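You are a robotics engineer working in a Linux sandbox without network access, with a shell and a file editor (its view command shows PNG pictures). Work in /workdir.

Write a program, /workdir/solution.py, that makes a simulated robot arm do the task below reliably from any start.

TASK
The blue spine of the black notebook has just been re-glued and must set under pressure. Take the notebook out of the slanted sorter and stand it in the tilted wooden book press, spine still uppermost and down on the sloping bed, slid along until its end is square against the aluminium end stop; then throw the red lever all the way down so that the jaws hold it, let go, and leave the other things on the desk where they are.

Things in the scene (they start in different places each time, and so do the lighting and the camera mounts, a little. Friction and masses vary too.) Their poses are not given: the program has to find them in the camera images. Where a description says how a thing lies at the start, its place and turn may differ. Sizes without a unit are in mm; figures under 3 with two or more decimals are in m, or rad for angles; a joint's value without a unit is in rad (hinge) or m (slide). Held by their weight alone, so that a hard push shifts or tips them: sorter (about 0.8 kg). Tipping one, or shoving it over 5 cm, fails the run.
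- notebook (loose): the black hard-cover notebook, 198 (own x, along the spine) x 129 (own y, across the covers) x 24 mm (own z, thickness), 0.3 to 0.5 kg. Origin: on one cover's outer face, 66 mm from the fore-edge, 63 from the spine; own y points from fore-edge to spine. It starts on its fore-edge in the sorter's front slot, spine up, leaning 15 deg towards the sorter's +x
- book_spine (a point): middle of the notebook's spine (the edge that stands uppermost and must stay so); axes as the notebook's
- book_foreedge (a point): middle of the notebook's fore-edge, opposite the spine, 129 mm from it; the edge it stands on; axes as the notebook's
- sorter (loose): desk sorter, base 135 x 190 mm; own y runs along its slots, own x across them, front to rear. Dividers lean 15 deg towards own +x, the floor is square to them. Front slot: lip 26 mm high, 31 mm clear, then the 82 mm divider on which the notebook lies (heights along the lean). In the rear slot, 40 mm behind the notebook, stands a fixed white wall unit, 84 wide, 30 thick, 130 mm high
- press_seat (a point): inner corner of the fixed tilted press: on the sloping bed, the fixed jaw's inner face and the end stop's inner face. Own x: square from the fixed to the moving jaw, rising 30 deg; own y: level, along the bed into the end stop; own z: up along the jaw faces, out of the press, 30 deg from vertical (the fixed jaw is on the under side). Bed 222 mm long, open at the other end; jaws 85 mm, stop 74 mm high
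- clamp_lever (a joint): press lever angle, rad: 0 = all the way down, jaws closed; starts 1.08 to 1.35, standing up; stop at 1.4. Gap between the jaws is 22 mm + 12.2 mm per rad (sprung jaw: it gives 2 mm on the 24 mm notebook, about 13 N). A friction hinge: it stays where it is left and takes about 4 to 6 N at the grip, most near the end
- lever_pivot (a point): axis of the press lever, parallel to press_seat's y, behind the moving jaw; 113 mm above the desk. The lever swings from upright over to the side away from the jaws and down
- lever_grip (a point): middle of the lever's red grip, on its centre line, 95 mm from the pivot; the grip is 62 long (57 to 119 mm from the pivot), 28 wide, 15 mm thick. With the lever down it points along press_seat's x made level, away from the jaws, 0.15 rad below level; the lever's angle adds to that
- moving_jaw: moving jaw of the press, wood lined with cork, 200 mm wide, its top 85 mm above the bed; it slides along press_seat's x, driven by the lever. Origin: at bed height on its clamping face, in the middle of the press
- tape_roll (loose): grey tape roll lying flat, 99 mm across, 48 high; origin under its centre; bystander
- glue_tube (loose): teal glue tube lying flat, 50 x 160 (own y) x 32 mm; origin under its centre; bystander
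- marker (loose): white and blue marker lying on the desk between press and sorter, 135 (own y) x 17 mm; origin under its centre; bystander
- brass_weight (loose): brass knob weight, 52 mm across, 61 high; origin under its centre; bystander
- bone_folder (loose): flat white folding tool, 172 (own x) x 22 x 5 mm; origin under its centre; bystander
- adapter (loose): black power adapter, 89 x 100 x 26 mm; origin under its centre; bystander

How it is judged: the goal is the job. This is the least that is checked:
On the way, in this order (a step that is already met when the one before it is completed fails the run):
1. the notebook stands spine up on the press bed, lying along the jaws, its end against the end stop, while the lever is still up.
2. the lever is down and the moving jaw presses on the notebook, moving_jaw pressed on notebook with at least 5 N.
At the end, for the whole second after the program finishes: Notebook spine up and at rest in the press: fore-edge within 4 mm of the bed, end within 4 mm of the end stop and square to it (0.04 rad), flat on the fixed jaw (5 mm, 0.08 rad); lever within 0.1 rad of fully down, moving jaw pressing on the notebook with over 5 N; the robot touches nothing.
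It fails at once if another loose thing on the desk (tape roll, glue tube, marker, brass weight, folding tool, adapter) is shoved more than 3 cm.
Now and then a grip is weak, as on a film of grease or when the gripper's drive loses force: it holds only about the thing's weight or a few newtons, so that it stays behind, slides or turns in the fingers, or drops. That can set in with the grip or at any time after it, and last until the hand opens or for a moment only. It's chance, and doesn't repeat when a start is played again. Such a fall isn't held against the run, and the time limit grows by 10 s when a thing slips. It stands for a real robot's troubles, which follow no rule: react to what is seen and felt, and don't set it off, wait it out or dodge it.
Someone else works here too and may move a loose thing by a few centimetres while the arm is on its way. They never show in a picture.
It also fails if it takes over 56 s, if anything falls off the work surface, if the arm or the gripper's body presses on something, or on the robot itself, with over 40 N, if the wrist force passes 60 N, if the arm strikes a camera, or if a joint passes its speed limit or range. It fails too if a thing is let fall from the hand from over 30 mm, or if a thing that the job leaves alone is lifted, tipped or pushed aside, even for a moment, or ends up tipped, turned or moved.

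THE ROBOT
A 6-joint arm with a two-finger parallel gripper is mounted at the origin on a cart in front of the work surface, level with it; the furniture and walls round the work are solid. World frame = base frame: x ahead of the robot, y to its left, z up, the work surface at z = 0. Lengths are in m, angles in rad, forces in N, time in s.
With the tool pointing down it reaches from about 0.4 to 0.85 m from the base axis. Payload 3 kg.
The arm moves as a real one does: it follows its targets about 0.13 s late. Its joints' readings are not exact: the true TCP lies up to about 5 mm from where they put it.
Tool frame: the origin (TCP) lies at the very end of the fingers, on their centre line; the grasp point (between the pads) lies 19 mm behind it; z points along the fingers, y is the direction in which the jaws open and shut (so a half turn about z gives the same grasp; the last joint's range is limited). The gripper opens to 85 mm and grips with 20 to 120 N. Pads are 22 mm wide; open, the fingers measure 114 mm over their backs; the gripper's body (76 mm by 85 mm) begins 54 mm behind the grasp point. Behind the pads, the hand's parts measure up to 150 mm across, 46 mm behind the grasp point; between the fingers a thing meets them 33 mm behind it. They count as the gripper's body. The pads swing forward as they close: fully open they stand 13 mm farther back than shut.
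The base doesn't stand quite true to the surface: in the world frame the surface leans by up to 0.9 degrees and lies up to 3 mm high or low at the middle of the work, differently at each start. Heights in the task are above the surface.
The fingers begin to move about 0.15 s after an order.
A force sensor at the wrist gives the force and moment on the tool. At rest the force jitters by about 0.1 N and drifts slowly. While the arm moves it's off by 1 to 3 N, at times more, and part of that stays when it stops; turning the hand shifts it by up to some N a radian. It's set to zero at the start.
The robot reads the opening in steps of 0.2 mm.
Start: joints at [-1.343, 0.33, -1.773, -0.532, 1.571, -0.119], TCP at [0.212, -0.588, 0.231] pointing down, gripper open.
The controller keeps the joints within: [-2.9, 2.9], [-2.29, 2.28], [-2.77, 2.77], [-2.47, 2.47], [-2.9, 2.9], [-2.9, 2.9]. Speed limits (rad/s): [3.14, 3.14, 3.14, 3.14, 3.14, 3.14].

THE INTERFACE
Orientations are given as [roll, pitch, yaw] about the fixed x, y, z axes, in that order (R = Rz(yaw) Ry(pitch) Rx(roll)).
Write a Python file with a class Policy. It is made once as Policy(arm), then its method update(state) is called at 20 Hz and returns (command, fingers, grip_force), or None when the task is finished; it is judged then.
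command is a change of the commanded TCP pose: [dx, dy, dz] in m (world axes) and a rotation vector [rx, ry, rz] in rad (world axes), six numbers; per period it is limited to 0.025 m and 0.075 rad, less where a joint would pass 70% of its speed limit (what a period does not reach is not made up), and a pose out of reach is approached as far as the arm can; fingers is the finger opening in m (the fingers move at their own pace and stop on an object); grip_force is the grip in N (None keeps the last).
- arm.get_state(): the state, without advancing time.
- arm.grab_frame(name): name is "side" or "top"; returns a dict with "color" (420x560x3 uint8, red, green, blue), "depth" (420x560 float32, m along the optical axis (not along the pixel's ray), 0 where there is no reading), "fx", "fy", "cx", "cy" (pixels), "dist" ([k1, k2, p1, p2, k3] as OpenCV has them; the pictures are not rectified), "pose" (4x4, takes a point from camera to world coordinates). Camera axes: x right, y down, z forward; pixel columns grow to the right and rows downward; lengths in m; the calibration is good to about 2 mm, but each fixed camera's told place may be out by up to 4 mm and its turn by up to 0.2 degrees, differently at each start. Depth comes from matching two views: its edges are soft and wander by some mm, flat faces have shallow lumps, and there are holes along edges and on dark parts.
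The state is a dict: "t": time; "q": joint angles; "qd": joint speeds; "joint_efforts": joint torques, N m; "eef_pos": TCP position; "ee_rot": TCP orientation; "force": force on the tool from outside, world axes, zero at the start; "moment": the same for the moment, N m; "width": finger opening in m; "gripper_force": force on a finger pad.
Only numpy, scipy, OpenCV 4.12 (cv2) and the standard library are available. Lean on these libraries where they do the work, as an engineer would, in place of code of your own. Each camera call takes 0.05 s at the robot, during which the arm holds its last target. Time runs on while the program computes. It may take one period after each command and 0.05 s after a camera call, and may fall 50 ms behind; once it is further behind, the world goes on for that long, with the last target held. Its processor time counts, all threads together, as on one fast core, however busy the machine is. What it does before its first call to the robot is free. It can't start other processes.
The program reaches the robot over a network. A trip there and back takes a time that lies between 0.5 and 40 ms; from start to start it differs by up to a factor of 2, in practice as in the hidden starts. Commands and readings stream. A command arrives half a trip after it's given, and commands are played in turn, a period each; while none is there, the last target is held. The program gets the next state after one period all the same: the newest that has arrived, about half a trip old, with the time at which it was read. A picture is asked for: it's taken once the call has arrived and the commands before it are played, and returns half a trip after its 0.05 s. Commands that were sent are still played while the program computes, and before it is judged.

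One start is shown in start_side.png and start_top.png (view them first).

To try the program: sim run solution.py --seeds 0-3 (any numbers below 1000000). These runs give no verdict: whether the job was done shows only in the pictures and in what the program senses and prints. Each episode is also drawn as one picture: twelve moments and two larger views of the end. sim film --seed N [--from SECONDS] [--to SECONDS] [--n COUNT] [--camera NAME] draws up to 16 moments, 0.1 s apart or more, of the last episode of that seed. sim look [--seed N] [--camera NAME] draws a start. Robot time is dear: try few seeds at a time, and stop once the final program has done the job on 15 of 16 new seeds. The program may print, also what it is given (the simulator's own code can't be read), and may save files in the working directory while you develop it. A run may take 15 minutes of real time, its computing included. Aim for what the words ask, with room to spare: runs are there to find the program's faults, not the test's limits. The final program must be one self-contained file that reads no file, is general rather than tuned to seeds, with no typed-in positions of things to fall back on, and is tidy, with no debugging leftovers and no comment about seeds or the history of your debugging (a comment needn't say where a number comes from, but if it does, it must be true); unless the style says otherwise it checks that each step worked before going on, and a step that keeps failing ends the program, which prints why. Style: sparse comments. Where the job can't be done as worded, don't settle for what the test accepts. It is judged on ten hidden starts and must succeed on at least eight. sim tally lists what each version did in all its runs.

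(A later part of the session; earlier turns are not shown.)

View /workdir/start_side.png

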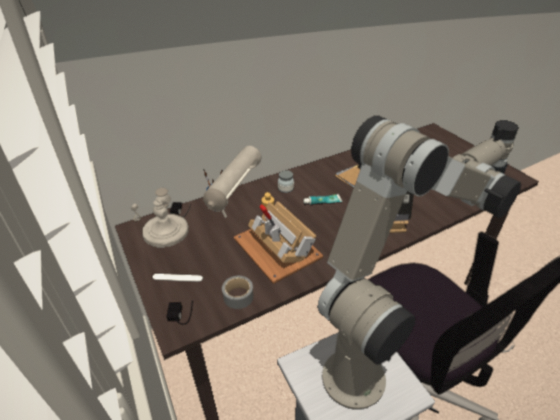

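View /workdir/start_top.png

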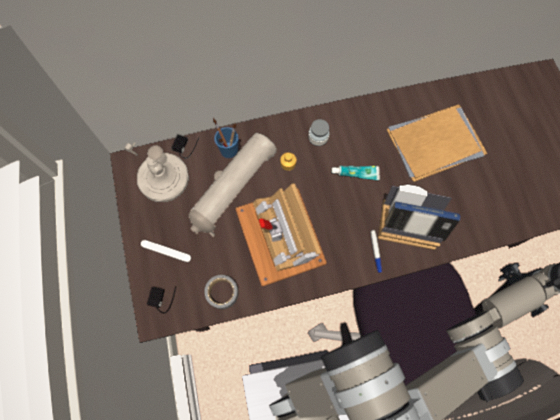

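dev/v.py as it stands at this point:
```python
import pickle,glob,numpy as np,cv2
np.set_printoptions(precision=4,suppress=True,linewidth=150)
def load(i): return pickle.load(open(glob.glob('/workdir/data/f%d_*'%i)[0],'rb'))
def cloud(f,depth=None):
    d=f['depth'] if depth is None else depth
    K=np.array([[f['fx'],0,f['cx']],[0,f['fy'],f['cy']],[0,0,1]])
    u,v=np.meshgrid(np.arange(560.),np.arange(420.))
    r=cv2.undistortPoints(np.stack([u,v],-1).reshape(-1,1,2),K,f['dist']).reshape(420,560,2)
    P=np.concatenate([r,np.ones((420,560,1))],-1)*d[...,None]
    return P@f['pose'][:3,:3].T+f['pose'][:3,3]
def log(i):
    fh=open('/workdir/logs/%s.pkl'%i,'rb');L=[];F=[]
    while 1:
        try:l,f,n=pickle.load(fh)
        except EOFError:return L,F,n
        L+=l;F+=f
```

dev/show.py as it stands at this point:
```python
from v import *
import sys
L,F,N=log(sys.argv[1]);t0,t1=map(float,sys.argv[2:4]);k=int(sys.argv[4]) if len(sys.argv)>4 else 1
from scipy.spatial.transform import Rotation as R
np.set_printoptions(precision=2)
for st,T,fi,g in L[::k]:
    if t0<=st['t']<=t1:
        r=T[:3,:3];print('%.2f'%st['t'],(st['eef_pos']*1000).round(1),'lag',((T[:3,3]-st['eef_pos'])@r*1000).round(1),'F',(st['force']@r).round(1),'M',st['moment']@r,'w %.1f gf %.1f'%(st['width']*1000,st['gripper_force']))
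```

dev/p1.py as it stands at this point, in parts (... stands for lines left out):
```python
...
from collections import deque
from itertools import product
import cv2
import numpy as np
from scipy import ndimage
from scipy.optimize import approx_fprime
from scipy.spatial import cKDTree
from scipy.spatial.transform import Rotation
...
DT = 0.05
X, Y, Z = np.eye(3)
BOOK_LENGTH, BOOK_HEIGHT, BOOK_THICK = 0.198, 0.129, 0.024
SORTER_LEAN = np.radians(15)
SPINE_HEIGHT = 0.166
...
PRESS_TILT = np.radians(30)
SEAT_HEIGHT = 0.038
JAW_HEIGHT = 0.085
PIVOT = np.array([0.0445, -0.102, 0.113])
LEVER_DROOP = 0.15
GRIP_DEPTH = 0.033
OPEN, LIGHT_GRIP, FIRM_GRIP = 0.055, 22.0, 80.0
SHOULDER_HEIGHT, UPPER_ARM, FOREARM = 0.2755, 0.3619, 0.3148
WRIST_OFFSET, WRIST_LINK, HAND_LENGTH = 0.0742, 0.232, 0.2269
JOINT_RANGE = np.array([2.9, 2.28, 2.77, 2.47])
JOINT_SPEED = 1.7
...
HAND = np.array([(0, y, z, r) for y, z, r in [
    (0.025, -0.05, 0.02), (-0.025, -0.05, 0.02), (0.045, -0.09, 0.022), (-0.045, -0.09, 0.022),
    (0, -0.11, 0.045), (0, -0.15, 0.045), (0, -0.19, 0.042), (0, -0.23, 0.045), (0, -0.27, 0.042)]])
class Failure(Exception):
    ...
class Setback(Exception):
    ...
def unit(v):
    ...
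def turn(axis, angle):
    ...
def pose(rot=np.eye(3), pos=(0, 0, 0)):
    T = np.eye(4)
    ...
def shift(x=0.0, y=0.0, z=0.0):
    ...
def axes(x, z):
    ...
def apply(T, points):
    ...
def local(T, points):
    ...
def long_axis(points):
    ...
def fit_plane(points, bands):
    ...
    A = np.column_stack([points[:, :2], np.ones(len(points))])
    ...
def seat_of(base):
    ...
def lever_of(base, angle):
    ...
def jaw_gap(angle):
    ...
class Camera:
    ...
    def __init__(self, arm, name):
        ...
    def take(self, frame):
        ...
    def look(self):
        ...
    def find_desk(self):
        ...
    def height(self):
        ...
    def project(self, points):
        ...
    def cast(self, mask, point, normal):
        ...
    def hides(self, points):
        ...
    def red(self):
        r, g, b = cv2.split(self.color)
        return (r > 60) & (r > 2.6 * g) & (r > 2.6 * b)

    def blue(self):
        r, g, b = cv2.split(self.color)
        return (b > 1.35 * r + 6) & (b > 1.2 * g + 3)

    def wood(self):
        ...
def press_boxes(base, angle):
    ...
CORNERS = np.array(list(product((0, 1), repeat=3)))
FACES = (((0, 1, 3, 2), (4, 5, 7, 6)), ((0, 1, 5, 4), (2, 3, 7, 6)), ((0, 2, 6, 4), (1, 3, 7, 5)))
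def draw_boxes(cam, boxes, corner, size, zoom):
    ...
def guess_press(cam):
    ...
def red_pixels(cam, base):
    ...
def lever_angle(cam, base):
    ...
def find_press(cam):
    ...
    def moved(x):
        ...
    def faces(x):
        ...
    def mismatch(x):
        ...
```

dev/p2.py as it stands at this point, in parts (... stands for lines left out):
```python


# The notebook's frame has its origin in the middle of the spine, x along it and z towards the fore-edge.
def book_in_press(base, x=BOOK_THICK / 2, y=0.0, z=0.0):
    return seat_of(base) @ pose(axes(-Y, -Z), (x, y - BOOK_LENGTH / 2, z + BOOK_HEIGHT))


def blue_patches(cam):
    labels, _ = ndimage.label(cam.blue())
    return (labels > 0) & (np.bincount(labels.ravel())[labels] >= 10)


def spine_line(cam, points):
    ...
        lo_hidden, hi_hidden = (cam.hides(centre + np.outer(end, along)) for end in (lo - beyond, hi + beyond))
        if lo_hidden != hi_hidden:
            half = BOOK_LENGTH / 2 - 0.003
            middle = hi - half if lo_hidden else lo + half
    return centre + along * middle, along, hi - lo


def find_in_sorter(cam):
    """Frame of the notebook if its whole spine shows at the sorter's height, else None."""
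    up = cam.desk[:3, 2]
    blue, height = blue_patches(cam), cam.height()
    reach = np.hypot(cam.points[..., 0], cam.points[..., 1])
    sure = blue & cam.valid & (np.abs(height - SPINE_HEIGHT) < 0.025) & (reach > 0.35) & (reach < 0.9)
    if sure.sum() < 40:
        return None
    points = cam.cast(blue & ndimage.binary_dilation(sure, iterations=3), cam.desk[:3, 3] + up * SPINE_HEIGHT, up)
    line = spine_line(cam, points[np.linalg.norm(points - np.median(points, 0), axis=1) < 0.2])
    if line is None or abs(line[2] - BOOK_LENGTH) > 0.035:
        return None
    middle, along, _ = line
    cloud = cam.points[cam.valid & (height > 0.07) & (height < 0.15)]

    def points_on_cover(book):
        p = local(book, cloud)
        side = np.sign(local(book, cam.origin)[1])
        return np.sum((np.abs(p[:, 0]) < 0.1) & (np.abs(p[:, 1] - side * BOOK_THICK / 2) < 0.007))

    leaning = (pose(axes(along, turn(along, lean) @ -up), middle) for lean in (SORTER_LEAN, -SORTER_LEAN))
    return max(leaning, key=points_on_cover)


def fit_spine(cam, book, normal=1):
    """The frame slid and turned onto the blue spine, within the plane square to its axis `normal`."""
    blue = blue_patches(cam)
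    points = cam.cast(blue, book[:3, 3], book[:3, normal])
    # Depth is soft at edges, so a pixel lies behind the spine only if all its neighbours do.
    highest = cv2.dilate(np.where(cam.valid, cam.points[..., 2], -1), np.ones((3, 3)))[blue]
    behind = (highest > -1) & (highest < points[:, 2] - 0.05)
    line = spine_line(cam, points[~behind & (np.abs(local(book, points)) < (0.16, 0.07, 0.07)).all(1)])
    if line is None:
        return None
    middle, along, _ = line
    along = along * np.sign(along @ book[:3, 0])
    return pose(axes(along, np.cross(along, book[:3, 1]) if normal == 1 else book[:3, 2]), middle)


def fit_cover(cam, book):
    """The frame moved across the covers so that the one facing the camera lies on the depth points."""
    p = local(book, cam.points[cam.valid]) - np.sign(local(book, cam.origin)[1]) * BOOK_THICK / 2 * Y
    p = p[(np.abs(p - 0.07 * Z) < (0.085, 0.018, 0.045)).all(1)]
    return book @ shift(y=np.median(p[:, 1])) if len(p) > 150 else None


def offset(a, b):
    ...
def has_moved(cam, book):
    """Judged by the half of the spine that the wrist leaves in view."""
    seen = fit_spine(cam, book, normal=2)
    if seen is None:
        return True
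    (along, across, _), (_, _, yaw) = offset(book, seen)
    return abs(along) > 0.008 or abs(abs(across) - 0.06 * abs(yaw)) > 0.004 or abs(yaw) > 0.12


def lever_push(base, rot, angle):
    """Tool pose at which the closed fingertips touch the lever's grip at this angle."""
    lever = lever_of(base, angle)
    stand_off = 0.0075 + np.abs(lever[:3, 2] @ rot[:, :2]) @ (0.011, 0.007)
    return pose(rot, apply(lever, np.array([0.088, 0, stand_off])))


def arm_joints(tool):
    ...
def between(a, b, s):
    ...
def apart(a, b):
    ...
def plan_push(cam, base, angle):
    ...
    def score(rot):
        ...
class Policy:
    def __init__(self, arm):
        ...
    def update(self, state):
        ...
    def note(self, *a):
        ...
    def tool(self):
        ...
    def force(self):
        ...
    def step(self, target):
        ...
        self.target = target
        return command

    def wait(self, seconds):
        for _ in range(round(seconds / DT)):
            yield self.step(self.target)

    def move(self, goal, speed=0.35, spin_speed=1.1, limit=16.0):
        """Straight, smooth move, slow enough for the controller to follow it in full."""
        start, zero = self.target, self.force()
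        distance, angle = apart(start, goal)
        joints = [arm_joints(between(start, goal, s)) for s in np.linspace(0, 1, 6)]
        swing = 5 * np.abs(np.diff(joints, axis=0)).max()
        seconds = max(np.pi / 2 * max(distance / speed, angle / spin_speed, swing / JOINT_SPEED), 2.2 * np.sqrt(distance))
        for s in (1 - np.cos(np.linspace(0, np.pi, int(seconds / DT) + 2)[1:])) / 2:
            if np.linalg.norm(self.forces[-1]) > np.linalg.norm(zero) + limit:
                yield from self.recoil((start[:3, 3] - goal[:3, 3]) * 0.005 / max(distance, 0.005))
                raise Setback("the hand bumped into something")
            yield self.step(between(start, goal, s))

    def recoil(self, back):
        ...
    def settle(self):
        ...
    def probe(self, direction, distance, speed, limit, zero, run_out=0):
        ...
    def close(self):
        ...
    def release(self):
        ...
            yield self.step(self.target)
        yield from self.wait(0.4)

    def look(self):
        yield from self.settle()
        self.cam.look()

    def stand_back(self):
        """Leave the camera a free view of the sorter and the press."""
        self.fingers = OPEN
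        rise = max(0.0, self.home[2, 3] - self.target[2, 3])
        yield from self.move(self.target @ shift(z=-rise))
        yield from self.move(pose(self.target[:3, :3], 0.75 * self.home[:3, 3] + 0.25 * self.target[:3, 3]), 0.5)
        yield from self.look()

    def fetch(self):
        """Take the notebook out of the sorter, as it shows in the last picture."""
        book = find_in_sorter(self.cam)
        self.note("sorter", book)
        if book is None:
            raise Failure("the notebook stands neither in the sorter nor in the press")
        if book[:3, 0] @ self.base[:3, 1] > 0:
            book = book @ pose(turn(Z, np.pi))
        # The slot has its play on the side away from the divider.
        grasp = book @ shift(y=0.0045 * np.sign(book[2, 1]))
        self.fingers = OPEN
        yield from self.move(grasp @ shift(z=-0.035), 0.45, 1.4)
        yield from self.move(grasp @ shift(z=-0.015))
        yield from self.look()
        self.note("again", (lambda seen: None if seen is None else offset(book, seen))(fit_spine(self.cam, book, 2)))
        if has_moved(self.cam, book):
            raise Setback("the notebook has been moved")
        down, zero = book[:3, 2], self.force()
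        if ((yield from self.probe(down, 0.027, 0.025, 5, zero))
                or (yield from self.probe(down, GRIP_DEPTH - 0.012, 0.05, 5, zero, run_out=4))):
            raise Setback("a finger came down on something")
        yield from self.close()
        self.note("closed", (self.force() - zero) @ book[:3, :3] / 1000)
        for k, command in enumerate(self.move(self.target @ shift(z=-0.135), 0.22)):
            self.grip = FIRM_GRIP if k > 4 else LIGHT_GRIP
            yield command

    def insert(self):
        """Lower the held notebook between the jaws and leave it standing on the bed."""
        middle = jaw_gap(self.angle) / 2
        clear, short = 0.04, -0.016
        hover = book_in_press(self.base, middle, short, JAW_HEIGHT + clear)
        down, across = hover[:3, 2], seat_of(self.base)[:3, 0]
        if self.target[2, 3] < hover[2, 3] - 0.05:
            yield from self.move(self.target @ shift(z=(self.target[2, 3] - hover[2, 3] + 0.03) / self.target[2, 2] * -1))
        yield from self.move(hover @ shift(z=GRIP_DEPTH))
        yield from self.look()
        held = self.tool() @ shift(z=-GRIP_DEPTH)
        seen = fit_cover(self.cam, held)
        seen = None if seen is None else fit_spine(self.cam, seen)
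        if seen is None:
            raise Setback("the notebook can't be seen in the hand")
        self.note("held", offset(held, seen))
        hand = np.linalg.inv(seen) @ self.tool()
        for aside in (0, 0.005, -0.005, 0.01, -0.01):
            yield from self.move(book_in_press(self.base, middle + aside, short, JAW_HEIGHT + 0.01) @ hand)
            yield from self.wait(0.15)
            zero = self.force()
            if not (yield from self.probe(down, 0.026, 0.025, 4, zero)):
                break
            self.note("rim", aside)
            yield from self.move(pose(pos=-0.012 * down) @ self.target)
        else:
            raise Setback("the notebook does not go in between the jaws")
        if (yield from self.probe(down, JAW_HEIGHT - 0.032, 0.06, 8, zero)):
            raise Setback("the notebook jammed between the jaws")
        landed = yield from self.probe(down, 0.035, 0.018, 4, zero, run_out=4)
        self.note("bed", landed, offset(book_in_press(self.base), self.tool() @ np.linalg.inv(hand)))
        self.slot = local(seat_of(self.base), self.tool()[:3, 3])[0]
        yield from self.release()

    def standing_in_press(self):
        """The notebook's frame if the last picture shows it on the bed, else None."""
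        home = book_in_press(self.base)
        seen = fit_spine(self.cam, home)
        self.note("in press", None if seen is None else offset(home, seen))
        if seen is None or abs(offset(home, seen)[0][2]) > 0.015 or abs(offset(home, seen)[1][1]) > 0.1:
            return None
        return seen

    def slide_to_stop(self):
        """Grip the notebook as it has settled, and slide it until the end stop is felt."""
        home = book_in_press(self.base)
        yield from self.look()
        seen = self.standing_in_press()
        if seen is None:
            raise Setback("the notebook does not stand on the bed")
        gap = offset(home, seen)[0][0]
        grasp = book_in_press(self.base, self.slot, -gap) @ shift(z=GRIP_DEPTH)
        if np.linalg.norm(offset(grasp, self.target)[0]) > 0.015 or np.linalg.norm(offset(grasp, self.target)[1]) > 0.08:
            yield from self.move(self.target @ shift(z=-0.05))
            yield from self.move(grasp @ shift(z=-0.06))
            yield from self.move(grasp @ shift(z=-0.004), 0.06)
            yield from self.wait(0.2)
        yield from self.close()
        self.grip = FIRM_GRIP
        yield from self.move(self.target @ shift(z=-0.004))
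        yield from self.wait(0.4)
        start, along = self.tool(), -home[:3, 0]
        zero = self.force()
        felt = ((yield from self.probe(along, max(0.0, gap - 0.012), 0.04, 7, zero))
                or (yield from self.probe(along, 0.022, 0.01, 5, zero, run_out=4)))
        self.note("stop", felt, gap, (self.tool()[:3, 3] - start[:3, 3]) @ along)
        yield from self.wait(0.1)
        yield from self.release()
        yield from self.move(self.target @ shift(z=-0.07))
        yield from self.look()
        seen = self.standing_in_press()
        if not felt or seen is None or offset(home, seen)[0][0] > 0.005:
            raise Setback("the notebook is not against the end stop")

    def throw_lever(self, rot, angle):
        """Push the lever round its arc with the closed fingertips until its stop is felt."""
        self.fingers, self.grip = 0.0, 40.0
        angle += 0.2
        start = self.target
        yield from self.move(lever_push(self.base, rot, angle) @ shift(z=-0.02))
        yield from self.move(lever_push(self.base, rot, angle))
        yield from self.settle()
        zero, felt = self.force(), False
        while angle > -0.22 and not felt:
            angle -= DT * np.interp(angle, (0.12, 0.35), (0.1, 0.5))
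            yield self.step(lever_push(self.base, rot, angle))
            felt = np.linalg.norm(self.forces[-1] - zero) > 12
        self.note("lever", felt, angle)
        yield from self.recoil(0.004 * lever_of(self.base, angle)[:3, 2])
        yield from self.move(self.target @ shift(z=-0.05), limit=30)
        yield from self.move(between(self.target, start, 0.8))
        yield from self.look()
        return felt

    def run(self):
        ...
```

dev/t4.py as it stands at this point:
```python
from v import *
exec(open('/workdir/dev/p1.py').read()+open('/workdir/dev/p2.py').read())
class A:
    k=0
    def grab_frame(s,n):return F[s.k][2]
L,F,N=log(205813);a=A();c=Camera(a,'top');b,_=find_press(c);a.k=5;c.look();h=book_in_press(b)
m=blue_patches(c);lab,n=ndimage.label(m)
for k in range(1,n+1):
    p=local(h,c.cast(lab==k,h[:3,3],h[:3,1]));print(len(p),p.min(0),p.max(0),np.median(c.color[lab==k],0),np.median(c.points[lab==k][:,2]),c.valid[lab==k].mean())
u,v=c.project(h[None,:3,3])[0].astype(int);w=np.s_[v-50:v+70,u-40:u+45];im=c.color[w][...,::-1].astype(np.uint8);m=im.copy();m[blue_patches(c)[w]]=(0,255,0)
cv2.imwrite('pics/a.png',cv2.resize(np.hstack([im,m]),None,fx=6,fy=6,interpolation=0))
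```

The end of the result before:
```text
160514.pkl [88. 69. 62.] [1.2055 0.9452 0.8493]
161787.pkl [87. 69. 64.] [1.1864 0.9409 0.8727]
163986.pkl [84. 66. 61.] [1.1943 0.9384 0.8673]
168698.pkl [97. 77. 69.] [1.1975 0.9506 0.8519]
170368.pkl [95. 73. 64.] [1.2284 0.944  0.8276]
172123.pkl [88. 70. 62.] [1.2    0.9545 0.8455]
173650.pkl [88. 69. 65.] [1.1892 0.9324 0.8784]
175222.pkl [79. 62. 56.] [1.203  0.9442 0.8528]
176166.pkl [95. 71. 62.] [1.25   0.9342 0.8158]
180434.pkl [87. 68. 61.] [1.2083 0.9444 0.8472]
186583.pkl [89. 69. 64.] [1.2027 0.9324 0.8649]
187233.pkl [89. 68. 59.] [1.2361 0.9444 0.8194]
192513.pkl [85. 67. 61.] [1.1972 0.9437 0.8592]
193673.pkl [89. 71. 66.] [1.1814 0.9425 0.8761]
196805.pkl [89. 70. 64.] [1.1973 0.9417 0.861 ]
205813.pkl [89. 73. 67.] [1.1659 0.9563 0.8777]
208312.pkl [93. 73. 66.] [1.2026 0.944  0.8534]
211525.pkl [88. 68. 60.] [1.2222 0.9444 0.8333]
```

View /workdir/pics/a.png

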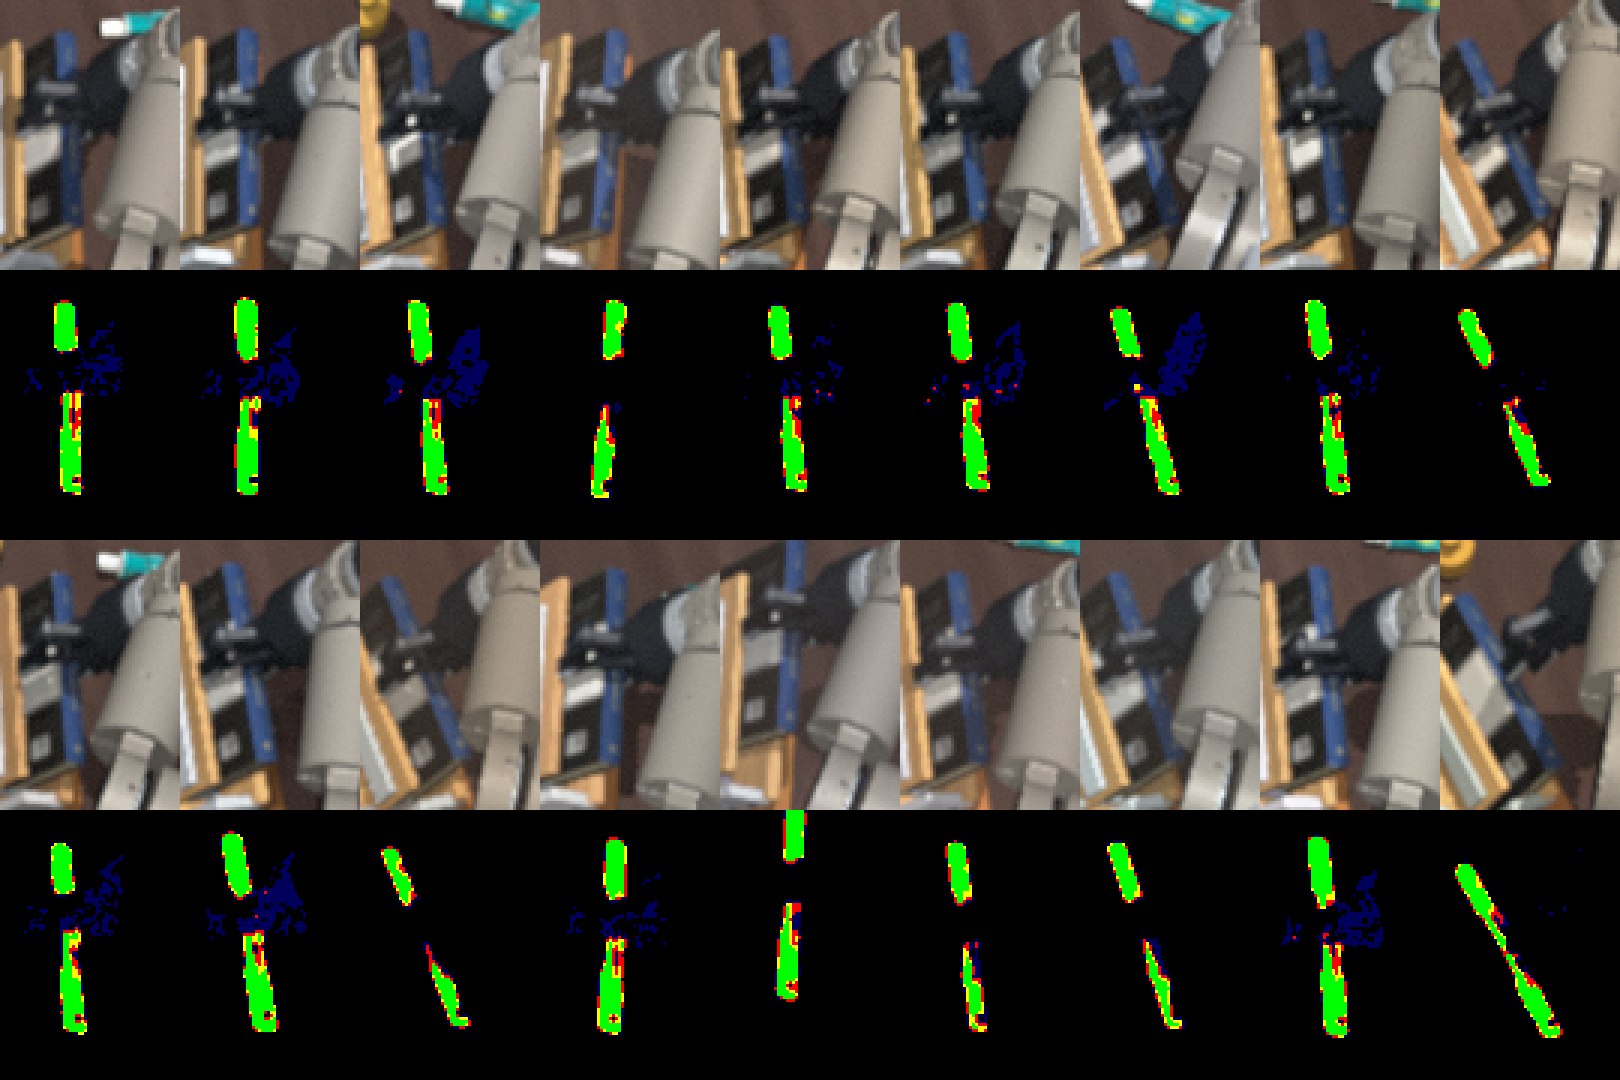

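```bash
cd /workdir; python3 - <<'E'
s=open('dev/p1.py').read()
s=s.replace('''        r, g, b = cv2.split(self.color)
        return (b > 1.35 * r + 6) & (b > 1.2 * g + 3)
''','''        r, g, b = cv2.split(cv2.GaussianBlur(self.color, (0, 0), 0.7))
        labels, _ = ndimage.label((2 * b > 1.25 * (r + g) + 2) & (b > 1.12 * g))
        return (labels > 0) & (np.bincount(labels.ravel())[labels] >= 10)
''')
open('dev/p1.py','w').write(s)
s=open('dev/p2.py').read()
a=s.index("def blue_patches");b=s.index("def find_in_sorter")
s=s[:a]+'''def spine_points(cam, book, normal=1):
    """Blue pixels near the spine, cast onto the frame's plane square to its axis `normal`."""
    blue = cam.blue()
    points = cam.cast(blue, book[:3, 3], book[:3, normal])
    # Depth is soft at edges, so a pixel lies behind the spine only if all its neighbours do.
    highest = cv2.dilate(np.where(cam.valid, cam.points[..., 2], -1), np.ones((3, 3)))[blue]
    behind = (highest > -1) & (highest < points[:, 2] - 0.05)
    return points[~behind & (np.abs(local(book, points)) < (0.2, 0.07, 0.07)).all(1)]


def spine_line(cam, points):
    """Middle, direction and visible length of the spine from its points; one end may be hidden."""
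    keep = np.ones(len(points), bool)
    for band in (0.05, 0.03, 0.022, 0.022):
        if keep.sum() < 40:
            return None
        centre, along = points[keep].mean(0), long_axis(points[keep])
        keep = np.linalg.norm(np.cross(points - centre, along), axis=1) < band
    lo, hi = np.percentile((points[keep] - centre) @ along, (1, 99))
    middle = (lo + hi) / 2
    if hi - lo < BOOK_LENGTH - 0.012:
        beyond = np.linspace(0.003, 0.03, 10)
        lo_hidden, hi_hidden = (cam.hides(centre + np.outer(end, along)) for end in (lo - beyond, hi + beyond))
        if lo_hidden != hi_hidden:
            half = BOOK_LENGTH / 2 - 0.002
            middle = hi - half if lo_hidden else lo + half
    return centre + along * middle, along, hi - lo


'''+s[b:]
s=s.replace("blue_patches(cam), cam.height()","cam.blue(), cam.height()")
a=s.index("def fit_spine");b=s.index("def fit_cover")
s=s[:a]+'''def fit_spine(cam, book):
    """The frame slid and turned, in the plane of the notebook, onto the blue spine."""
    line = spine_line(cam, spine_points(cam, book))
    if line is None or line[2] < 0.1:
        return None
    middle, along, _ = line
    along = along * np.sign(along @ book[:3, 0])
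    return pose(axes(along, np.cross(along, book[:3, 1])), middle)


def spine_depth(cam, book):
    """How far along the frame's z the visible part of the spine lies."""
    p = local(book, spine_points(cam, book))
    return np.median(p[:, 2]) if len(p) >= 25 else np.nan


'''+s[b:]
a=s.index("    seen = fit_spine(cam, book, normal=2)");b=s.index("def lever_push")
s=s[:a]+'''    p = local(book, spine_points(cam, book, normal=2))
    if len(p) < 25:
        return True
    end, edge = np.percentile(np.abs(p[:, :2]), (99, 90), axis=0).diagonal()
    print("moved?", len(p), end, edge, np.median(p[:, 1]))
    return abs(end - BOOK_LENGTH / 2) > 0.009 or abs(np.median(p[:, 1])) > 0.004 or edge > 0.016


'''+s[b:]
s='\n'.join(l for l in s.split('\n') if 'self.note("again"' not in l)
a=s.index("    def stand_back");b=s.index("    def fetch")
s=s[:a]+'''    def lift(self, height):
        """Raise the notebook along the fingers; the firm grip would press it down, so it comes after the start."""
        yield from self.move(self.target @ shift(z=-height))
        yield from self.wait(0.1)
        self.grip = FIRM_GRIP

    def stand_back(self):
        """Open and rise; unless the notebook is in the press, leave the camera a free view of the sorter."""
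        self.fingers = OPEN
        yield from self.wait(0.3)
        yield from self.move(self.target @ shift(z=min(0.0, self.target[2, 3] - self.home[2, 3])))
        yield from self.look()
        if self.standing_in_press() is None:
            yield from self.move(pose(self.target[:3, :3], between(self.target, self.home, 0.8)[:3, 3]), 0.5)
            yield from self.look()

'''+s[b:]
a=s.index("        for k, command in enumerate(self.move");b=s.index("    def insert")
s=s[:a]+'''        self.cam.look()
        before = spine_depth(self.cam, book)
        yield from self.lift(0.02)
        yield from self.wait(0.15)
        self.cam.look()
        slid = spine_depth(self.cam, book) - before + 0.02
        self.note("slid", slid)
        if slid > 0.006:
            yield from self.probe(down, 0.02, 0.025, 8, zero, run_out=4)
            yield from self.release()
            raise Setback("the notebook slides in the fingers")
        yield from self.move(self.target @ shift(z=-0.115), 0.25)

'''+s[b:]
s=s.replace('''        if self.target[2, 3] < hover[2, 3] - 0.05:
            yield from self.move(self.target @ shift(z=(self.target[2, 3] - hover[2, 3] + 0.03) / self.target[2, 2] * -1))
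        yield from self.move(hover @ shift(z=GRIP_DEPTH))
''','''        hover = hover @ shift(z=GRIP_DEPTH)
        too_low = (hover[2, 3] - self.target[2, 3]) / self.target[2, 2]
        if too_low < -0.01:
            yield from self.move(self.target @ shift(z=too_low))
        yield from self.move(hover)
''')
s=s.replace('''        hand = np.linalg.inv(seen) @ self.tool()
''','''        if apart(held, seen)[1] < 0.04:
            seen[:3, :3] = held[:3, :3]
        hand = np.linalg.inv(seen) @ self.tool()
''')
s=s.replace('''        self.grip = FIRM_GRIP
        yield from self.move(self.target @ shift(z=-0.004))
        yield from self.wait(0.4)
''','''        yield from self.lift(0.005)
        yield from self.wait(0.4)
''')
s=s.replace('''        self.grip = FIRM_GRIP

    def stand''','''        self.grip = FIRM_GRIP

    def stand''')
s=s.replace("        start = self.target\n        yield from self.move(lever_push","        yield from self.move(lever_push")
s=s.replace("        yield from self.move(between(self.target, start, 0.8))\n","        yield from self.move(book_in_press(self.base) @ shift(z=-0.1))\n")
s=s.replace("        yield from self.move(self.target @ shift(z=-0.05), limit=30)\n","        yield from self.move(self.target @ shift(z=-0.05), limit=30)\n        yield from self.move(lever_push(self.base, rot, 1.35) @ shift(z=-0.02))\n")
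open('dev/p2.py','w').write(s)
E
cat > dev/t6.py <<'E'
from v import *
import os
exec(open('/workdir/dev/p1.py').read()+open('/workdir/dev/p2.py').read())
class A:
    k=0
    def grab_frame(s,n):return F[s.k][2]
np.set_printoptions(precision=1)
for f in sorted(os.listdir('logs')):
    L,F,N=log(f[:-4]);F=[x for x in F if x[1]=='top'];a=A();c=Camera(a,'top');b,_=find_press(c);bk=find_in_sorter(c)
    a.k=1;c.look();print(f,has_moved(c,bk),[has_moved(c,bk@shift(*d)) for d in((.015,0),(-.015,0),(0,.01),(0,-.01))],end=' ')
    for k in (3,4,len(F)-1):
        a.k=k;c.look();h=book_in_press(b);s=fit_spine(c,h);print(None if s is None else np.array(offset(h,s)).ravel()[[0,2,4]]*1000,end=' ')
    print()
E
python3 dev/t6.py | grep -v '^moved' | sed 's/moved? [0-9]* [^ ]* [^ ]* [^ ]*//'; python3 dev/t6.py | grep '^moved'| awk 'NR%5==1' | cut -c1-80
```

```text
160514.pkl False [np.True_, np.True_, np.True_, np.True_] [13.1  2.4 -9.9] [  2.5   2.6 -15. ] [2.5 2.7 3.7] 
161787.pkl False [np.True_, np.True_, np.True_, np.True_] [15.   2.8 -7.1] None [ 1.7  3.6 -0. ] 
163986.pkl False [np.True_, np.True_, np.True_, np.True_] [12.6  0.4  7.6] [-3.4 -3.6 -4.4] [-3.3 -3.5 -4.1] 
168698.pkl False [np.True_, np.True_, np.True_, np.True_] [13.2  4.3 21.4] [ 0.8  4.9 -4.4] [ 1.9  4.2 13.6] 
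170368.pkl False [np.True_, np.True_, np.True_, np.True_] [ 13.1   2.5 -31.2] [  0.7   2.4 -12.7] [  1.3   3.9 -16.1] 
172123.pkl False [np.True_, np.True_, np.True_, np.True_] [ 13.3  -0.2 -10. ] [ -1.2   2.5 -15.5] [-0.2  2.  -5. ] 
173650.pkl False [np.True_, np.True_, np.True_, np.True_] [10.2  1.1 -6.3] [-1.1  1.5 -2.5] [ 0.3  0.5 27.6] 
175222.pkl False [np.True_, np.True_, np.True_, np.True_] [ 14.2   0.4 -10.2] [-0.2 -1.9 -2.3] [ -0.8  -1.8 -19.4] 
176166.pkl False [np.True_, np.True_, np.True_, np.True_] [11.6  3.  -1.6] [-0.7  2.4  0.2] [-2.5  3.2  5. ] 
180434.pkl False [np.True_, np.True_, np.True_, np.True_] [11.8  1.4 -5.7] [-0.7  1.7 -0.6] [1.2 2.3 3.8] 
186583.pkl False [np.True_, np.True_, np.True_, np.True_] [15.9 -1.  -0.9] [ 0.4  2.  -1. ] [ -0.2   1.5 -11. ] 
187233.pkl False [np.True_, np.True_, np.True_, np.True_] [14.5  1.6  3.1] None [-0.9  2.5  7.2] 
192513.pkl False [np.True_, np.True_, np.True_, np.True_] [13.5 -3.2 -5.9] [ -0.7  -1.3 -21.9] [-1.  -2.7 -7.8] 
193673.pkl False [np.True_, np.True_, np.True_, np.True_] [ 47.4   1.2 -10.8] [  0.8   1.7 -11.3] [0.7 0.9 3.8] 
196805.pkl False [np.True_, np.True_, np.True_, np.True_] [ 14.    1.7 -10.2] [ 1.4  2.2 -2.1] [2.  1.5 5.3] 
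205813.pkl False [np.True_, np.True_, np.True_, np.True_] [14.4  2.  12.7] [0.2 0.8 6.3] [16.5  1.9 25.2] 
208312.pkl False [np.True_, np.True_, np.True_, np.True_] [14.4  0.9 -6.1] [-0.4  2.3 -1.9] [ -0.8   2.  -11.1] 
211525.pkl False [np.True_, np.True_, np.True_, np.True_] [0.9 2.3 3.4] [-0.8  2.3  1.6] [-0.8  2.3  1.6] 
moved? 149 0.09598287439918801 0.009728285333785508 0.0008900725971062925
moved? 173 0.09776933880379506 0.011607324977994951 0.0008638265129492428
moved? 180 0.09684847028312644 0.010546870440461122 0.00032235659427754556
moved? 140 0.09597793022472638 0.009975386615048347 0.0007069341234559067
moved? 153 0.09681705458929958 0.010589692992505399 0.0011788454386691752
moved? 181 0.09719893674884081 0.011517997677072164 0.0011252367360676141
moved? 173 0.09905659598389768 0.010706042067546722 0.00011000691643118372
moved? 154 0.09710122952515185 0.010141800465664343 0.0003432159734157864
moved? 157 0.09664314455379582 0.010573811756111958 7.723740421796613e-05
moved? 181 0.09777189653303311 0.011806251462929683 0.001156299422056394
moved? 181 0.09705502855549064 0.010542498140071636 0.001182401946473864
moved? 141 0.09641232017240374 0.008795509154278042 -0.00015620667184911832
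moved? 170 0.09559382045334001 0.01070886571100826 0.0008429344360510326
moved? 149 0.09489112344044197 0.010798568083907105 0.0006093491854067407
moved? 132 0.09660969285096144 0.00934828609083141 0.0005565238163658994
moved? 214 0.09780859277098544 0.009575558240657846 0.00016072427595223337
moved? 194 0.09768369332506215 0.011347593661503537 -0.00010073070566552675
moved? 168 0.09699106292178533 0.010597090811282435 0.0004387993185895998
```

```bash
cd /workdir; python3 - <<'E'
s=open('dev/p2.py').read()
s='\n'.join(l for l in s.split('\n') if 'moved?' not in l)
a=s.index("    lo, hi = np.percentile((points[keep]");b=s.index("def find_in_sorter")
s=s[:a]+'''    along = along * np.sign(along[:2] @ centre[:2])
    near, far = np.percentile((points[keep] - centre) @ along, (1, 99))
    middle = (near + far) / 2
    if far - near < BOOK_LENGTH - 0.012:
        half = BOOK_LENGTH / 2 - 0.002
        beyond = centre + np.outer(far + np.linspace(0.003, 0.03, 10), along)
        middle = near + half if cam.hides(beyond) else far - half
    return centre + along * middle, along, far - near


'''+s[b:]
s=s.replace("abs(line[2] - BOOK_LENGTH) > 0.035","abs(line[2] - BOOK_LENGTH) > 0.02")
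s=s.replace('''        angle += 0.2
        yield from self.move(lever_push(self.base, rot, angle) @ shift(z=-0.02))
''','''        above = lever_push(self.base, rot, self.angle + 0.2) @ shift(z=-0.02)
        angle += 0.2
        yield from self.move(above)
''').replace("self.move(lever_push(self.base, rot, 1.35) @ shift(z=-0.02))","self.move(above)")
open('dev/p2.py','w').write(s)
E
python3 dev/t6.py | tail -4
cat > dev/injA.py <<'E'

_Q = Policy
_fs = find_in_sorter; _n = [0]
def find_in_sorter(c):
    _n[0] += 1; b = _fs(c)
    return b @ shift(0.015, 0.02) if _n[0] == 1 else b
class Policy(_Q):
    lifts = 0; loose = False
    def lift(s, h):
        s.lifts += 1
        if s.lifts == 1: s.loose = True; yield from s.wait(0.3)
        yield from super().lift(h)
    def release(s):
        s.loose = False; yield from super().release()
    def update(s, st):
        r = super().update(st)
        return (r[0], 0.028, r[2]) if r and s.loose else r
E
cat > dev/injB.py <<'E'

_Q = Policy
_fc = fit_cover
def fit_cover(c, b): return _fc(c, b) @ shift(y=ERR)
class Policy(_Q):
    def slide_to_stop(s):
        yield from super().slide_to_stop()
        s.note('first done', s.p)
        yield from super().slide_to_stop()
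        s.note('second done', s.p)
    def note(s, *a):
        if a[0] == 'stop': s.p = local(seat_of(s.base), s.tool()[:3, 3])
        super().note(*a)
E
cat > dev/injC.py <<'E'

_Q = Policy
class Policy(_Q):
    loose = False; done = False; lifts = 0
    def probe(s, d, dist, *a, **k):
        if abs(dist - 0.053) < 1e-6 and not s.done: s.done = s.loose = True; s.tl = s.state['t']
        return (yield from super().probe(d, dist, *a, **k))
    def update(s, st):
        r = super().update(st)
        if s.loose and st['t'] > s.tl + 0.5: s.loose = False
        return (r[0], 0.032, r[2]) if r and s.loose else r
E
r(){ (cat dev/p1.py dev/p2.py dev/wrap.py; echo "ERR=$3"; cat dev/inj$1.py) > dev/run$1.py; sim run dev/run$1.py --seeds $2 | grep -v -e '^  printed' -e drawn | sed 's/peaks (.*limit)//'; }; r A 18; r B 19 0.009; r B 20 -0.009; r C 21
```

```text
196805.pkl False [np.True_, np.True_, np.True_, np.True_] [ 14.    1.7 -10.2] [ 1.4  2.2 -2.1] [2.  1.5 5.3] 
205813.pkl False [np.True_, np.True_, np.True_, np.True_] [14.4  2.  12.7] [0.2 0.8 6.3] [-0.3  2.4 25.2] 
208312.pkl False [np.True_, np.True_, np.True_, np.True_] [14.4  0.9 -6.1] [-0.4  2.3 -1.9] [ -0.8   2.  -11.1] 
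211525.pkl False [np.True_, np.True_, np.True_, np.True_] [0.9 2.3 3.4] [-0.8  2.3  1.6] [-0.8  2.3  1.6] 
seed 18: stopped at 0.00 s: the program stopped with an error, or used up its computing time (0.0 s)
  : {'wrist_N': 0.0, 'joint_speed': 0.0}
    Traceback (most recent call last):
      File "/workdir/dev/runA.py", line 754
        ERR=
            ^
    SyntaxError: invalid syntax
1 run
seed 19: ran (18.53 s, 0.27 s of it while the program computed)
  : {'wrist_N': 59.89, 'joint_speed': 0.36}
    0.00 press T[[461.3 -32.9   0.9] [-0.4 -0.6 77.5]] 1.2100 [  251.8  -705.1 -1007.3]
    0.00 in press None
    0.00 sorter T[[ 503.9 -385.8  164.1] [-165.    -0.7   46.9]]
    log 162080
    5.92 closed [-1.   1.9  0.6]
    6.60 slid 0.0026
    9.23 held [ 8.   6.4 16.7] [-0.   0.6  0. ]
    Trying again: the notebook jammed between the jaws
    11.11 setback
    Trying again: the hand bumped into something
    11.16 setback
    Trying again: the hand bumped into something
    11.21 setback
    12.21 held [ 8.7  7.  17.1] [  0.  -30.6  -0. ]
    Trying again: the notebook jammed between the jaws
    14.08 setback
    Trying again: the hand bumped into something
    14.18 setback
    Trying again: the hand bumped into something
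    14.28 setback
    15.28 held [ 6.9  5.4 13.3] [  0.  -32.5   0. ]
    Trying again: the notebook jammed between the jaws
    17.21 setback
    Stopped: the notebook could not be seated in the press
1 run
seed 20: ran (38.08 s, 0.26 s of it while the program computed)
  : {'wrist_N': 17.44, 'joint_speed': 0.45}
    0.00 press T[[ 437.6 -149.2    1.3] [-0.3  0.6 90.7]] 1.1600 [  250.2  -600.5 -1000.8]
    0.00 in press None
    0.00 sorter T[[ 525.5 -491.7  171.4] [ 165.5   -0.5 -109.7]]
    log 187506
    6.33 closed [ 0.7  0.6 -1. ]
    7.00 slid 0.0046
    9.87 held [  9.8  -1.  -10.1] [ 0.  -3.4  0. ]
    13.48 bed True [16.4 -6.1 -1.9] [-0.9  2.7 -0.3]
    14.43 in press [19.1  0.   2.7] [-0.  -7.4  0. ]
    17.50 stop True 0.0191 0.0177
    19.15 in press [1.4 0.  3. ] [-0.  -9.5  0. ]
    19.15 first done [ 17.4 -87.5  95.4]
    19.47 in press [0.9 0.  2.7] [ -0.  -12.6   0. ]
    24.43 stop True 0.0009 0.0017
    26.08 in press [0.9 0.  2.7] [ -0.  -10.1   0. ]
    26.08 second done [ 19.2 -98.1 103.2]
    33.25 lever True -0.0695
    36.70 lever seen 0.0200
    36.70 in press [0.9 0.  2.9] [ -0.  -13.3   0. ]
    The notebook is clamped in the press.
1 run
seed 21: stopped at 0.00 s: the program stopped with an error, or used up its computing time (0.0 s)
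  : {'wrist_N': 0.0, 'joint_speed': 0.0}
    Traceback (most recent call last):
      File "/workdir/dev/runC.py", line 754
        ERR=
            ^
    SyntaxError: invalid syntax
1 run
```

```bash
cd /workdir; python3 - <<'E'
s=open('dev/p2.py').read()
a=s.index("        for aside in (0, 0.005");b=s.index("    def standing_in_press")
s=s[:a]+'''        for aside in (0, 0.006, -0.006, 0.012, -0.012):
            yield from self.move(book_in_press(self.base, middle + aside, short, JAW_HEIGHT + 0.018) @ hand)
            yield from self.wait(0.15)
            yield from self.probe(down, JAW_HEIGHT + 0.035, 0.025, 4, self.force(), run_out=4)
            height = -offset(book_in_press(self.base), self.tool() @ np.linalg.inv(hand))[0][2]
            self.note("contact", aside, height)
            if height < JAW_HEIGHT / 2:
                self.slot = local(seat_of(self.base), self.tool()[:3, 3])[0]
                yield from self.release()
                return
            yield from self.move(pose(pos=-0.015 * down) @ self.target)
        raise Setback("the notebook does not go in between the jaws")

'''+s[b:]
s=s.replace('''        down, across = hover[:3, 2], seat_of(self.base)[:3, 0]
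''','''        down = hover[:3, 2]
''')
s=s.replace("spin_speed=1.1, limit=16.0","spin_speed=1.1").replace(", limit=30)",")")
s=s.replace('''        start, zero = self.target, self.force()
        distance, angle = apart(start, goal)
''','''        start = self.target
        distance, angle = apart(start, goal)
        back = (start[:3, 3] - goal[:3, 3]) / max(distance, 0.001)
''').replace('''            if np.linalg.norm(self.forces[-1]) > np.linalg.norm(zero) + limit:
                yield from self.recoil((start[:3, 3] - goal[:3, 3]) * 0.005 / max(distance, 0.005))
''','''            if self.forces[-1] @ back > 16 or np.linalg.norm(self.forces[-1]) > 40:
                yield from self.recoil(0.005 * back)
                yield from self.wait(0.3)
''')
s=s.replace('''        before = spine_depth(self.cam, book)
        yield from self.lift(0.02)
        yield from self.wait(0.15)
        self.cam.look()
        slid = spine_depth(self.cam, book) - before + 0.02
''','''        before = spine_depth(self.cam, book) - self.tool()[:3, 3] @ down
        yield from self.lift(0.02)
        yield from self.wait(0.2)
        self.cam.look()
        slid = spine_depth(self.cam, book) - self.tool()[:3, 3] @ down - before
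''')
s=s.replace("(yield from self.probe(down, GRIP_DEPTH - 0.012, 0.05, 5","(yield from self.probe(down, GRIP_DEPTH - 0.012, 0.035, 5")
s=s.replace("max(0.0, gap - 0.012), 0.04, 7","max(0.0, gap - 0.012), 0.03, 7")
open('dev/p2.py','w').write(s)
s=open('dev/injC.py').read().replace("abs(dist - 0.053) < 1e-6 and not s.done: s.done = s.loose = True; s.tl = s.state['t']","abs(dist - 0.12) < 1e-6 and not s.done: s.done = True; s.tl = s.state['t'] + 2.3").replace("        if s.loose and st['t'] > s.tl + 0.5: s.loose = False","        s.loose = s.done and s.tl < st['t'] < s.tl + 0.5")
open('dev/injC.py','w').write(s)
E
cat > dev/inj.sh <<'E'
cd /workdir; (cat dev/p1.py dev/p2.py dev/wrap.py; echo "ERR=${3:-0}"; cat dev/inj$1.py) > dev/run$1.py; sim run dev/run$1.py --seeds $2 | grep -v -e '^  printed' -e drawn | sed 's/peaks (.*limit)//'
E
sed -i '/class Policy/,$d' dev/injB.py; bash dev/inj.sh A 18; bash dev/inj.sh B 19 0.009; bash dev/inj.sh C 21
```

```text
seed 18: ran (45.58 s, 0.24 s of it while the program computed)
  : {'wrist_N': 29.15, 'joint_speed': 0.51}
    0.00 press T[[434.5 -39.5  -3.3] [-0.6 -0.4 81.2]] 1.3000 [  251.6  -402.6 -1006.4]
    0.00 in press None
    0.00 sorter T[[ 544.2 -475.3  156.2] [-165.    -0.8   30.7]]
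    log 146485
    Trying again: the notebook has been moved
    2.90 setback
    4.07 in press None
    5.59 in press None
    5.59 sorter T[[ 521.3 -466.4  161.1] [-165.    -0.8   30.7]]
    10.18 closed [-0.3  0.6 -0.2]
    11.19 slid 0.0158
    Trying again: the notebook slides in the fingers
    12.96 setback
    14.21 in press None
    15.68 in press None
    15.68 sorter T[[ 521.5 -466.6  161.1] [-165.    -0.8   30.9]]
    20.27 closed [-0.3  0.9 -1.9]
    20.98 slid -0.0004
    23.61 held [3.6 1.7 2.6] [  0.  -15.9   0. ]
    28.88 contact 0 -0.0086
    29.82 in press [15.5  0.   3. ] [-0.   6.2  0. ]
    33.19 stop True 0.0155 0.0184
    34.84 in press [-0.3 -0.   3. ] [-0.   0.7  0. ]
    41.41 lever True -0.0466
    44.21 lever seen -0.0100
    44.21 in press [-0.4 -0.   2.4] [-0.   5.9 -0. ]
    The notebook is clamped in the press.
1 run
seed 19: ran (37.88 s, 0.25 s of it while the program computed)
  : {'wrist_N': 30.49, 'joint_speed': 0.53}
    0.00 press T[[461.3 -32.9   0.9] [-0.4 -0.6 77.5]] 1.2100 [  251.8  -705.1 -1007.3]
    0.00 in press None
    0.00 sorter T[[ 503.9 -385.8  164.1] [-165.    -0.7   46.9]]
    log 162080
    6.05 closed [-1.   1.6  0.3]
    6.78 slid -0.0002
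    9.42 held [ 7.7  6.6 16.1] [  0.  -12.8   0. ]
    11.69 contact 0 0.0642
    14.29 contact 0.0060 0.0642
    20.14 contact -0.0060 -0.0161
    21.09 in press [11.  -0.   7.5] [  0.  -11.9  -0. ]
    23.87 stop True 0.0110 0.0084
    25.52 in press [ 0.6 -0.   4.2] [-0. -7. -0.]
    33.14 lever True -0.1145
    36.49 lever seen 0.0100
    36.49 in press [ 1.  -0.   3.4] [ 0.  13.2 -0. ]
    The notebook is clamped in the press.
1 run
seed 21: stopped at 12.81 s: the force at the wrist passed 60 N (12.81 s, 0.26 s of it while the program computed)
  : {'wrist_N': 61.33, 'joint_speed': 0.36}
    0.00 press T[[448.4 -16.1   2.3] [ 0.6  0.3 78.1]] 1.3600 [ 248.  -694.3 -991.9]
    0.00 in press None
    0.00 sorter T[[ 579.1 -362.9  168.2] [-164.9    0.6   32.1]]
    log 211471
    5.75 closed [ 0.5 -0.1 -1.9]
    6.48 slid 0.0011
    8.77 held [ 7.5 -0.6  2.3] [-0.  11.7  0. ]
    Trying again: the notebook slipped out of the fingers
    12.50 setback
1 run
```

```bash
cd /workdir; python3 dev/show.py 211471 11.7 13; python3 dev/show.py 162080 11.4 12.2; python3 - <<'E'
import sys;sys.path.insert(0,'dev')
from v import *
for i in (146485,162080):
    L,F,N=log(i);print([(round(l[0]['t'],2),round(np.linalg.norm(l[0]['force']))) for l in L if np.linalg.norm(l[0]['force'])>19])
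E
sim film --seed 21 --from 11.7 --to 12.8 --n 6 --camera top
```

```text
11.70 [544.  -93.5 176.2] lag [-0.2  0.1  5.5] F [-0.4  0.8  3. ] M [-0.74  0.01  0.01] w 22.5 gf 78.3
11.75 [544.1 -92.9 175.1] lag [-0.2  0.1  5.5] F [-0.6  0.8  3. ] M [-0.75  0.01  0.01] w 22.5 gf 78.3
11.80 [544.2 -92.3 174. ] lag [-0.2  0.1  5.5] F [-0.6  0.8  2.3] M [-0.75  0.    0.02] w 22.5 gf 78.3
11.85 [544.4 -91.6 173. ] lag [-0.2  0.2  5.6] F [-1.  -0.9 -0. ] M [-0.36 -0.01  0.01] w 25.0 gf 0.0
11.90 [544.7 -91.  172.2] lag [-0.4  0.3  5.8] F [-0.2  0.7  1.9] M [-0.78  0.04  0.03] w 31.3 gf 1.5
11.95 [544.8 -90.5 171.1] lag [-0.4  0.3  5.8] F [-0.9 -0.1  0. ] M [-0.48  0.    0.01] w 31.9 gf 0.3
12.00 [544.9 -89.9 170. ] lag [-0.5  0.3  5.8] F [-0.9 -0.9 -0.3] M [-0.36  0.01  0.01] w 32.1 gf 0.0
12.05 [545.  -89.3 168.9] lag [-0.4  0.3  5.8] F [-0.7 -1.4 -0.5] M [-0.36  0.01  0.01] w 32.1 gf 0.0
12.10 [545.1 -88.7 167.7] lag [-0.4  0.2  5.8] F [-0.5 -1.2 -0.5] M [-0.35  0.01  0.01] w 32.1 gf 0.0
12.15 [545.1 -88.1 166.6] lag [-0.3  0.2  5.7] F [-0.8 -0.9 -0.2] M [-0.36  0.02  0.01] w 32.1 gf 0.0
12.20 [545.2 -87.5 165.4] lag [-0.3  0.1  5.7] F [-1.  -1.   0.1] M [-0.37  0.01  0.01] w 32.1 gf 0.0
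12.25 [545.4 -86.7 164.4] lag [-0.3  0.3  5.6] F [-0.7 -1.  -0.3] M [-0.36  0.01  0.02] w 32.1 gf 0.0
12.30 [545.5 -86.1 163.4] lag [-0.3  0.3  5.7] F [-0.4 -0.9 -0.1] M [-0.36  0.    0.02] w 32.1 gf 0.0
12.35 [545.6 -85.5 162.2] lag [-0.3  0.3  5.6] F [-0.8 -0.9 -0.3] M [-0.36  0.01  0.01] w 29.6 gf 0.0
12.40 [545.7 -84.9 161.1] lag [-0.3  0.2  5.6] F [-0.4 -0.8 -0.1] M [-0.36  0.02  0.01] w 22.3 gf 0.0
12.45 [545.8 -84.3 160. ] lag [-0.2  0.2  5.6] F [-0.8 -0.7 -0.2] M [-0.36  0.    0.02] w 14.9 gf 0.0
12.50 [545.9 -83.8 158.8] lag [-0.2  0.1  4.3] F [-0.7 -0.2 -1.5] M [-0.62  0.02  0.01] w 7.4 gf 1.0
12.55 [546.3 -84.  158.3] lag [-0.7 -0.2  4. ] F [ -8.7  -0.6 -17.8] M [-0.59 -1.56  0.06] w 0.8 gf 9.0
12.60 [546.9 -84.3 158.1] lag [-1.3 -0.5  3.9] F [-11.8   0.5 -26. ] M [-0.7  -2.2   0.06] w 0.0 gf 12.9
11.44 [ 549.5 -125.2  207.9] lag [-0.   0.1  5.6] F [-0.5  2.7  3.8] M [-0.89 -0.01  0.  ] w 22.5 gf 78.5
11.49 [ 549.7 -124.6  206.8] lag [-0.   0.   5.6] F [-0.7  2.8  3.8] M [-0.89 -0.    0.  ] w 22.5 gf 78.5
11.54 [ 549.8 -123.9  205.7] lag [-0.   0.   5.6] F [-0.5  2.3  3.7] M [-0.89 -0.01 -0.01] w 22.5 gf 78.5
11.59 [ 550.  -123.3  204.6] lag [-0.1  0.1  5.6] F [-0.1  2.3  2.6] M [-0.88  0.05  0.  ] w 22.5 gf 78.5
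11.64 [ 550.5 -123.3  204.2] lag [-0.5 -0.1 -1. ] F [-1.9  2.2 -7.2] M [-0.53 -0.69  0.07] w 22.5 gf 79.7
11.69 [ 551.  -123.4  203.9] lag [-1.1 -0.2 -2.3] F [ -8.2   0.9 -20.9] M [-0.22 -2.03  0.12] w 22.5 gf 81.5
11.74 [ 551.3 -123.5  203.9] lag [-1.4 -0.3 -5. ] F [ -9.7   0.8 -21.1] M [-0.26 -2.37  0.07] w 22.5 gf 81.3
11.79 [ 551.3 -123.5  203.9] lag [-1.4 -0.3 -8.8] F [ -9.5   0.9 -21.2] M [-0.21 -2.36  0.08] w 22.5 gf 81.4
11.84 [ 551.  -123.4  203.7] lag [ -1.   -0.3 -12.7] F [ -5.5   2.8 -35.2] M [-0.43 -1.42 -0.03] w 22.5 gf 83.2
11.89 [ 550.5 -123.1  204.1] lag [ -0.6   0.1 -15.2] F [  0.2   4.5 -18.4] M [-1.2  -0.07 -0.15] w 22.5 gf 81.2
11.94 [ 549.6 -122.4  204.7] lag [  0.5   0.8 -15.9] F [ 1.3  3.6 -1. ] M [-1.13  0.42 -0.01] w 22.5 gf 79.2
11.99 [ 548.3 -122.1  205.4] lag [  1.8   0.9 -16.4] F [-1.5  2.9  5.1] M [-0.93 -0.12 -0.01] w 22.5 gf 78.4
12.04 [ 547.8 -123.1  207.9] lag [  2.1   0.4 -16.8] F [-1.1  3.1  5.3] M [-0.9  -0.05 -0.01] w 22.5 gf 78.5
12.09 [ 548.  -124.8  211.1] lag [  1.5  -0.6 -17.8] F [-1.   2.1  3.7] M [-0.89  0.02 -0.01] w 22.5 gf 78.5
12.14 [ 548.2 -126.5  214.1] lag [  1.   -1.8 -19.4] F [-0.3  2.2  3.9] M [-0.9   0.03 -0.01] w 22.5 gf 78.5
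12.19 [ 548.1 -128.   217.4] lag [  0.7  -2.6 -20.4] F [-0.6  3.3  4.9] M [-0.92  0.   -0.01] w 22.5 gf 78.5
[(28.88, 27), (28.98, 19), (29.02, 24), (29.07, 31)]
[(11.69, 22), (11.74, 23), (11.79, 23), (11.84, 36), (14.29, 23), (14.34, 24), (14.39, 24), (14.44, 36), (14.49, 20), (22.32, 24)]
picture: /workdir/pics/part_1_21.png
```

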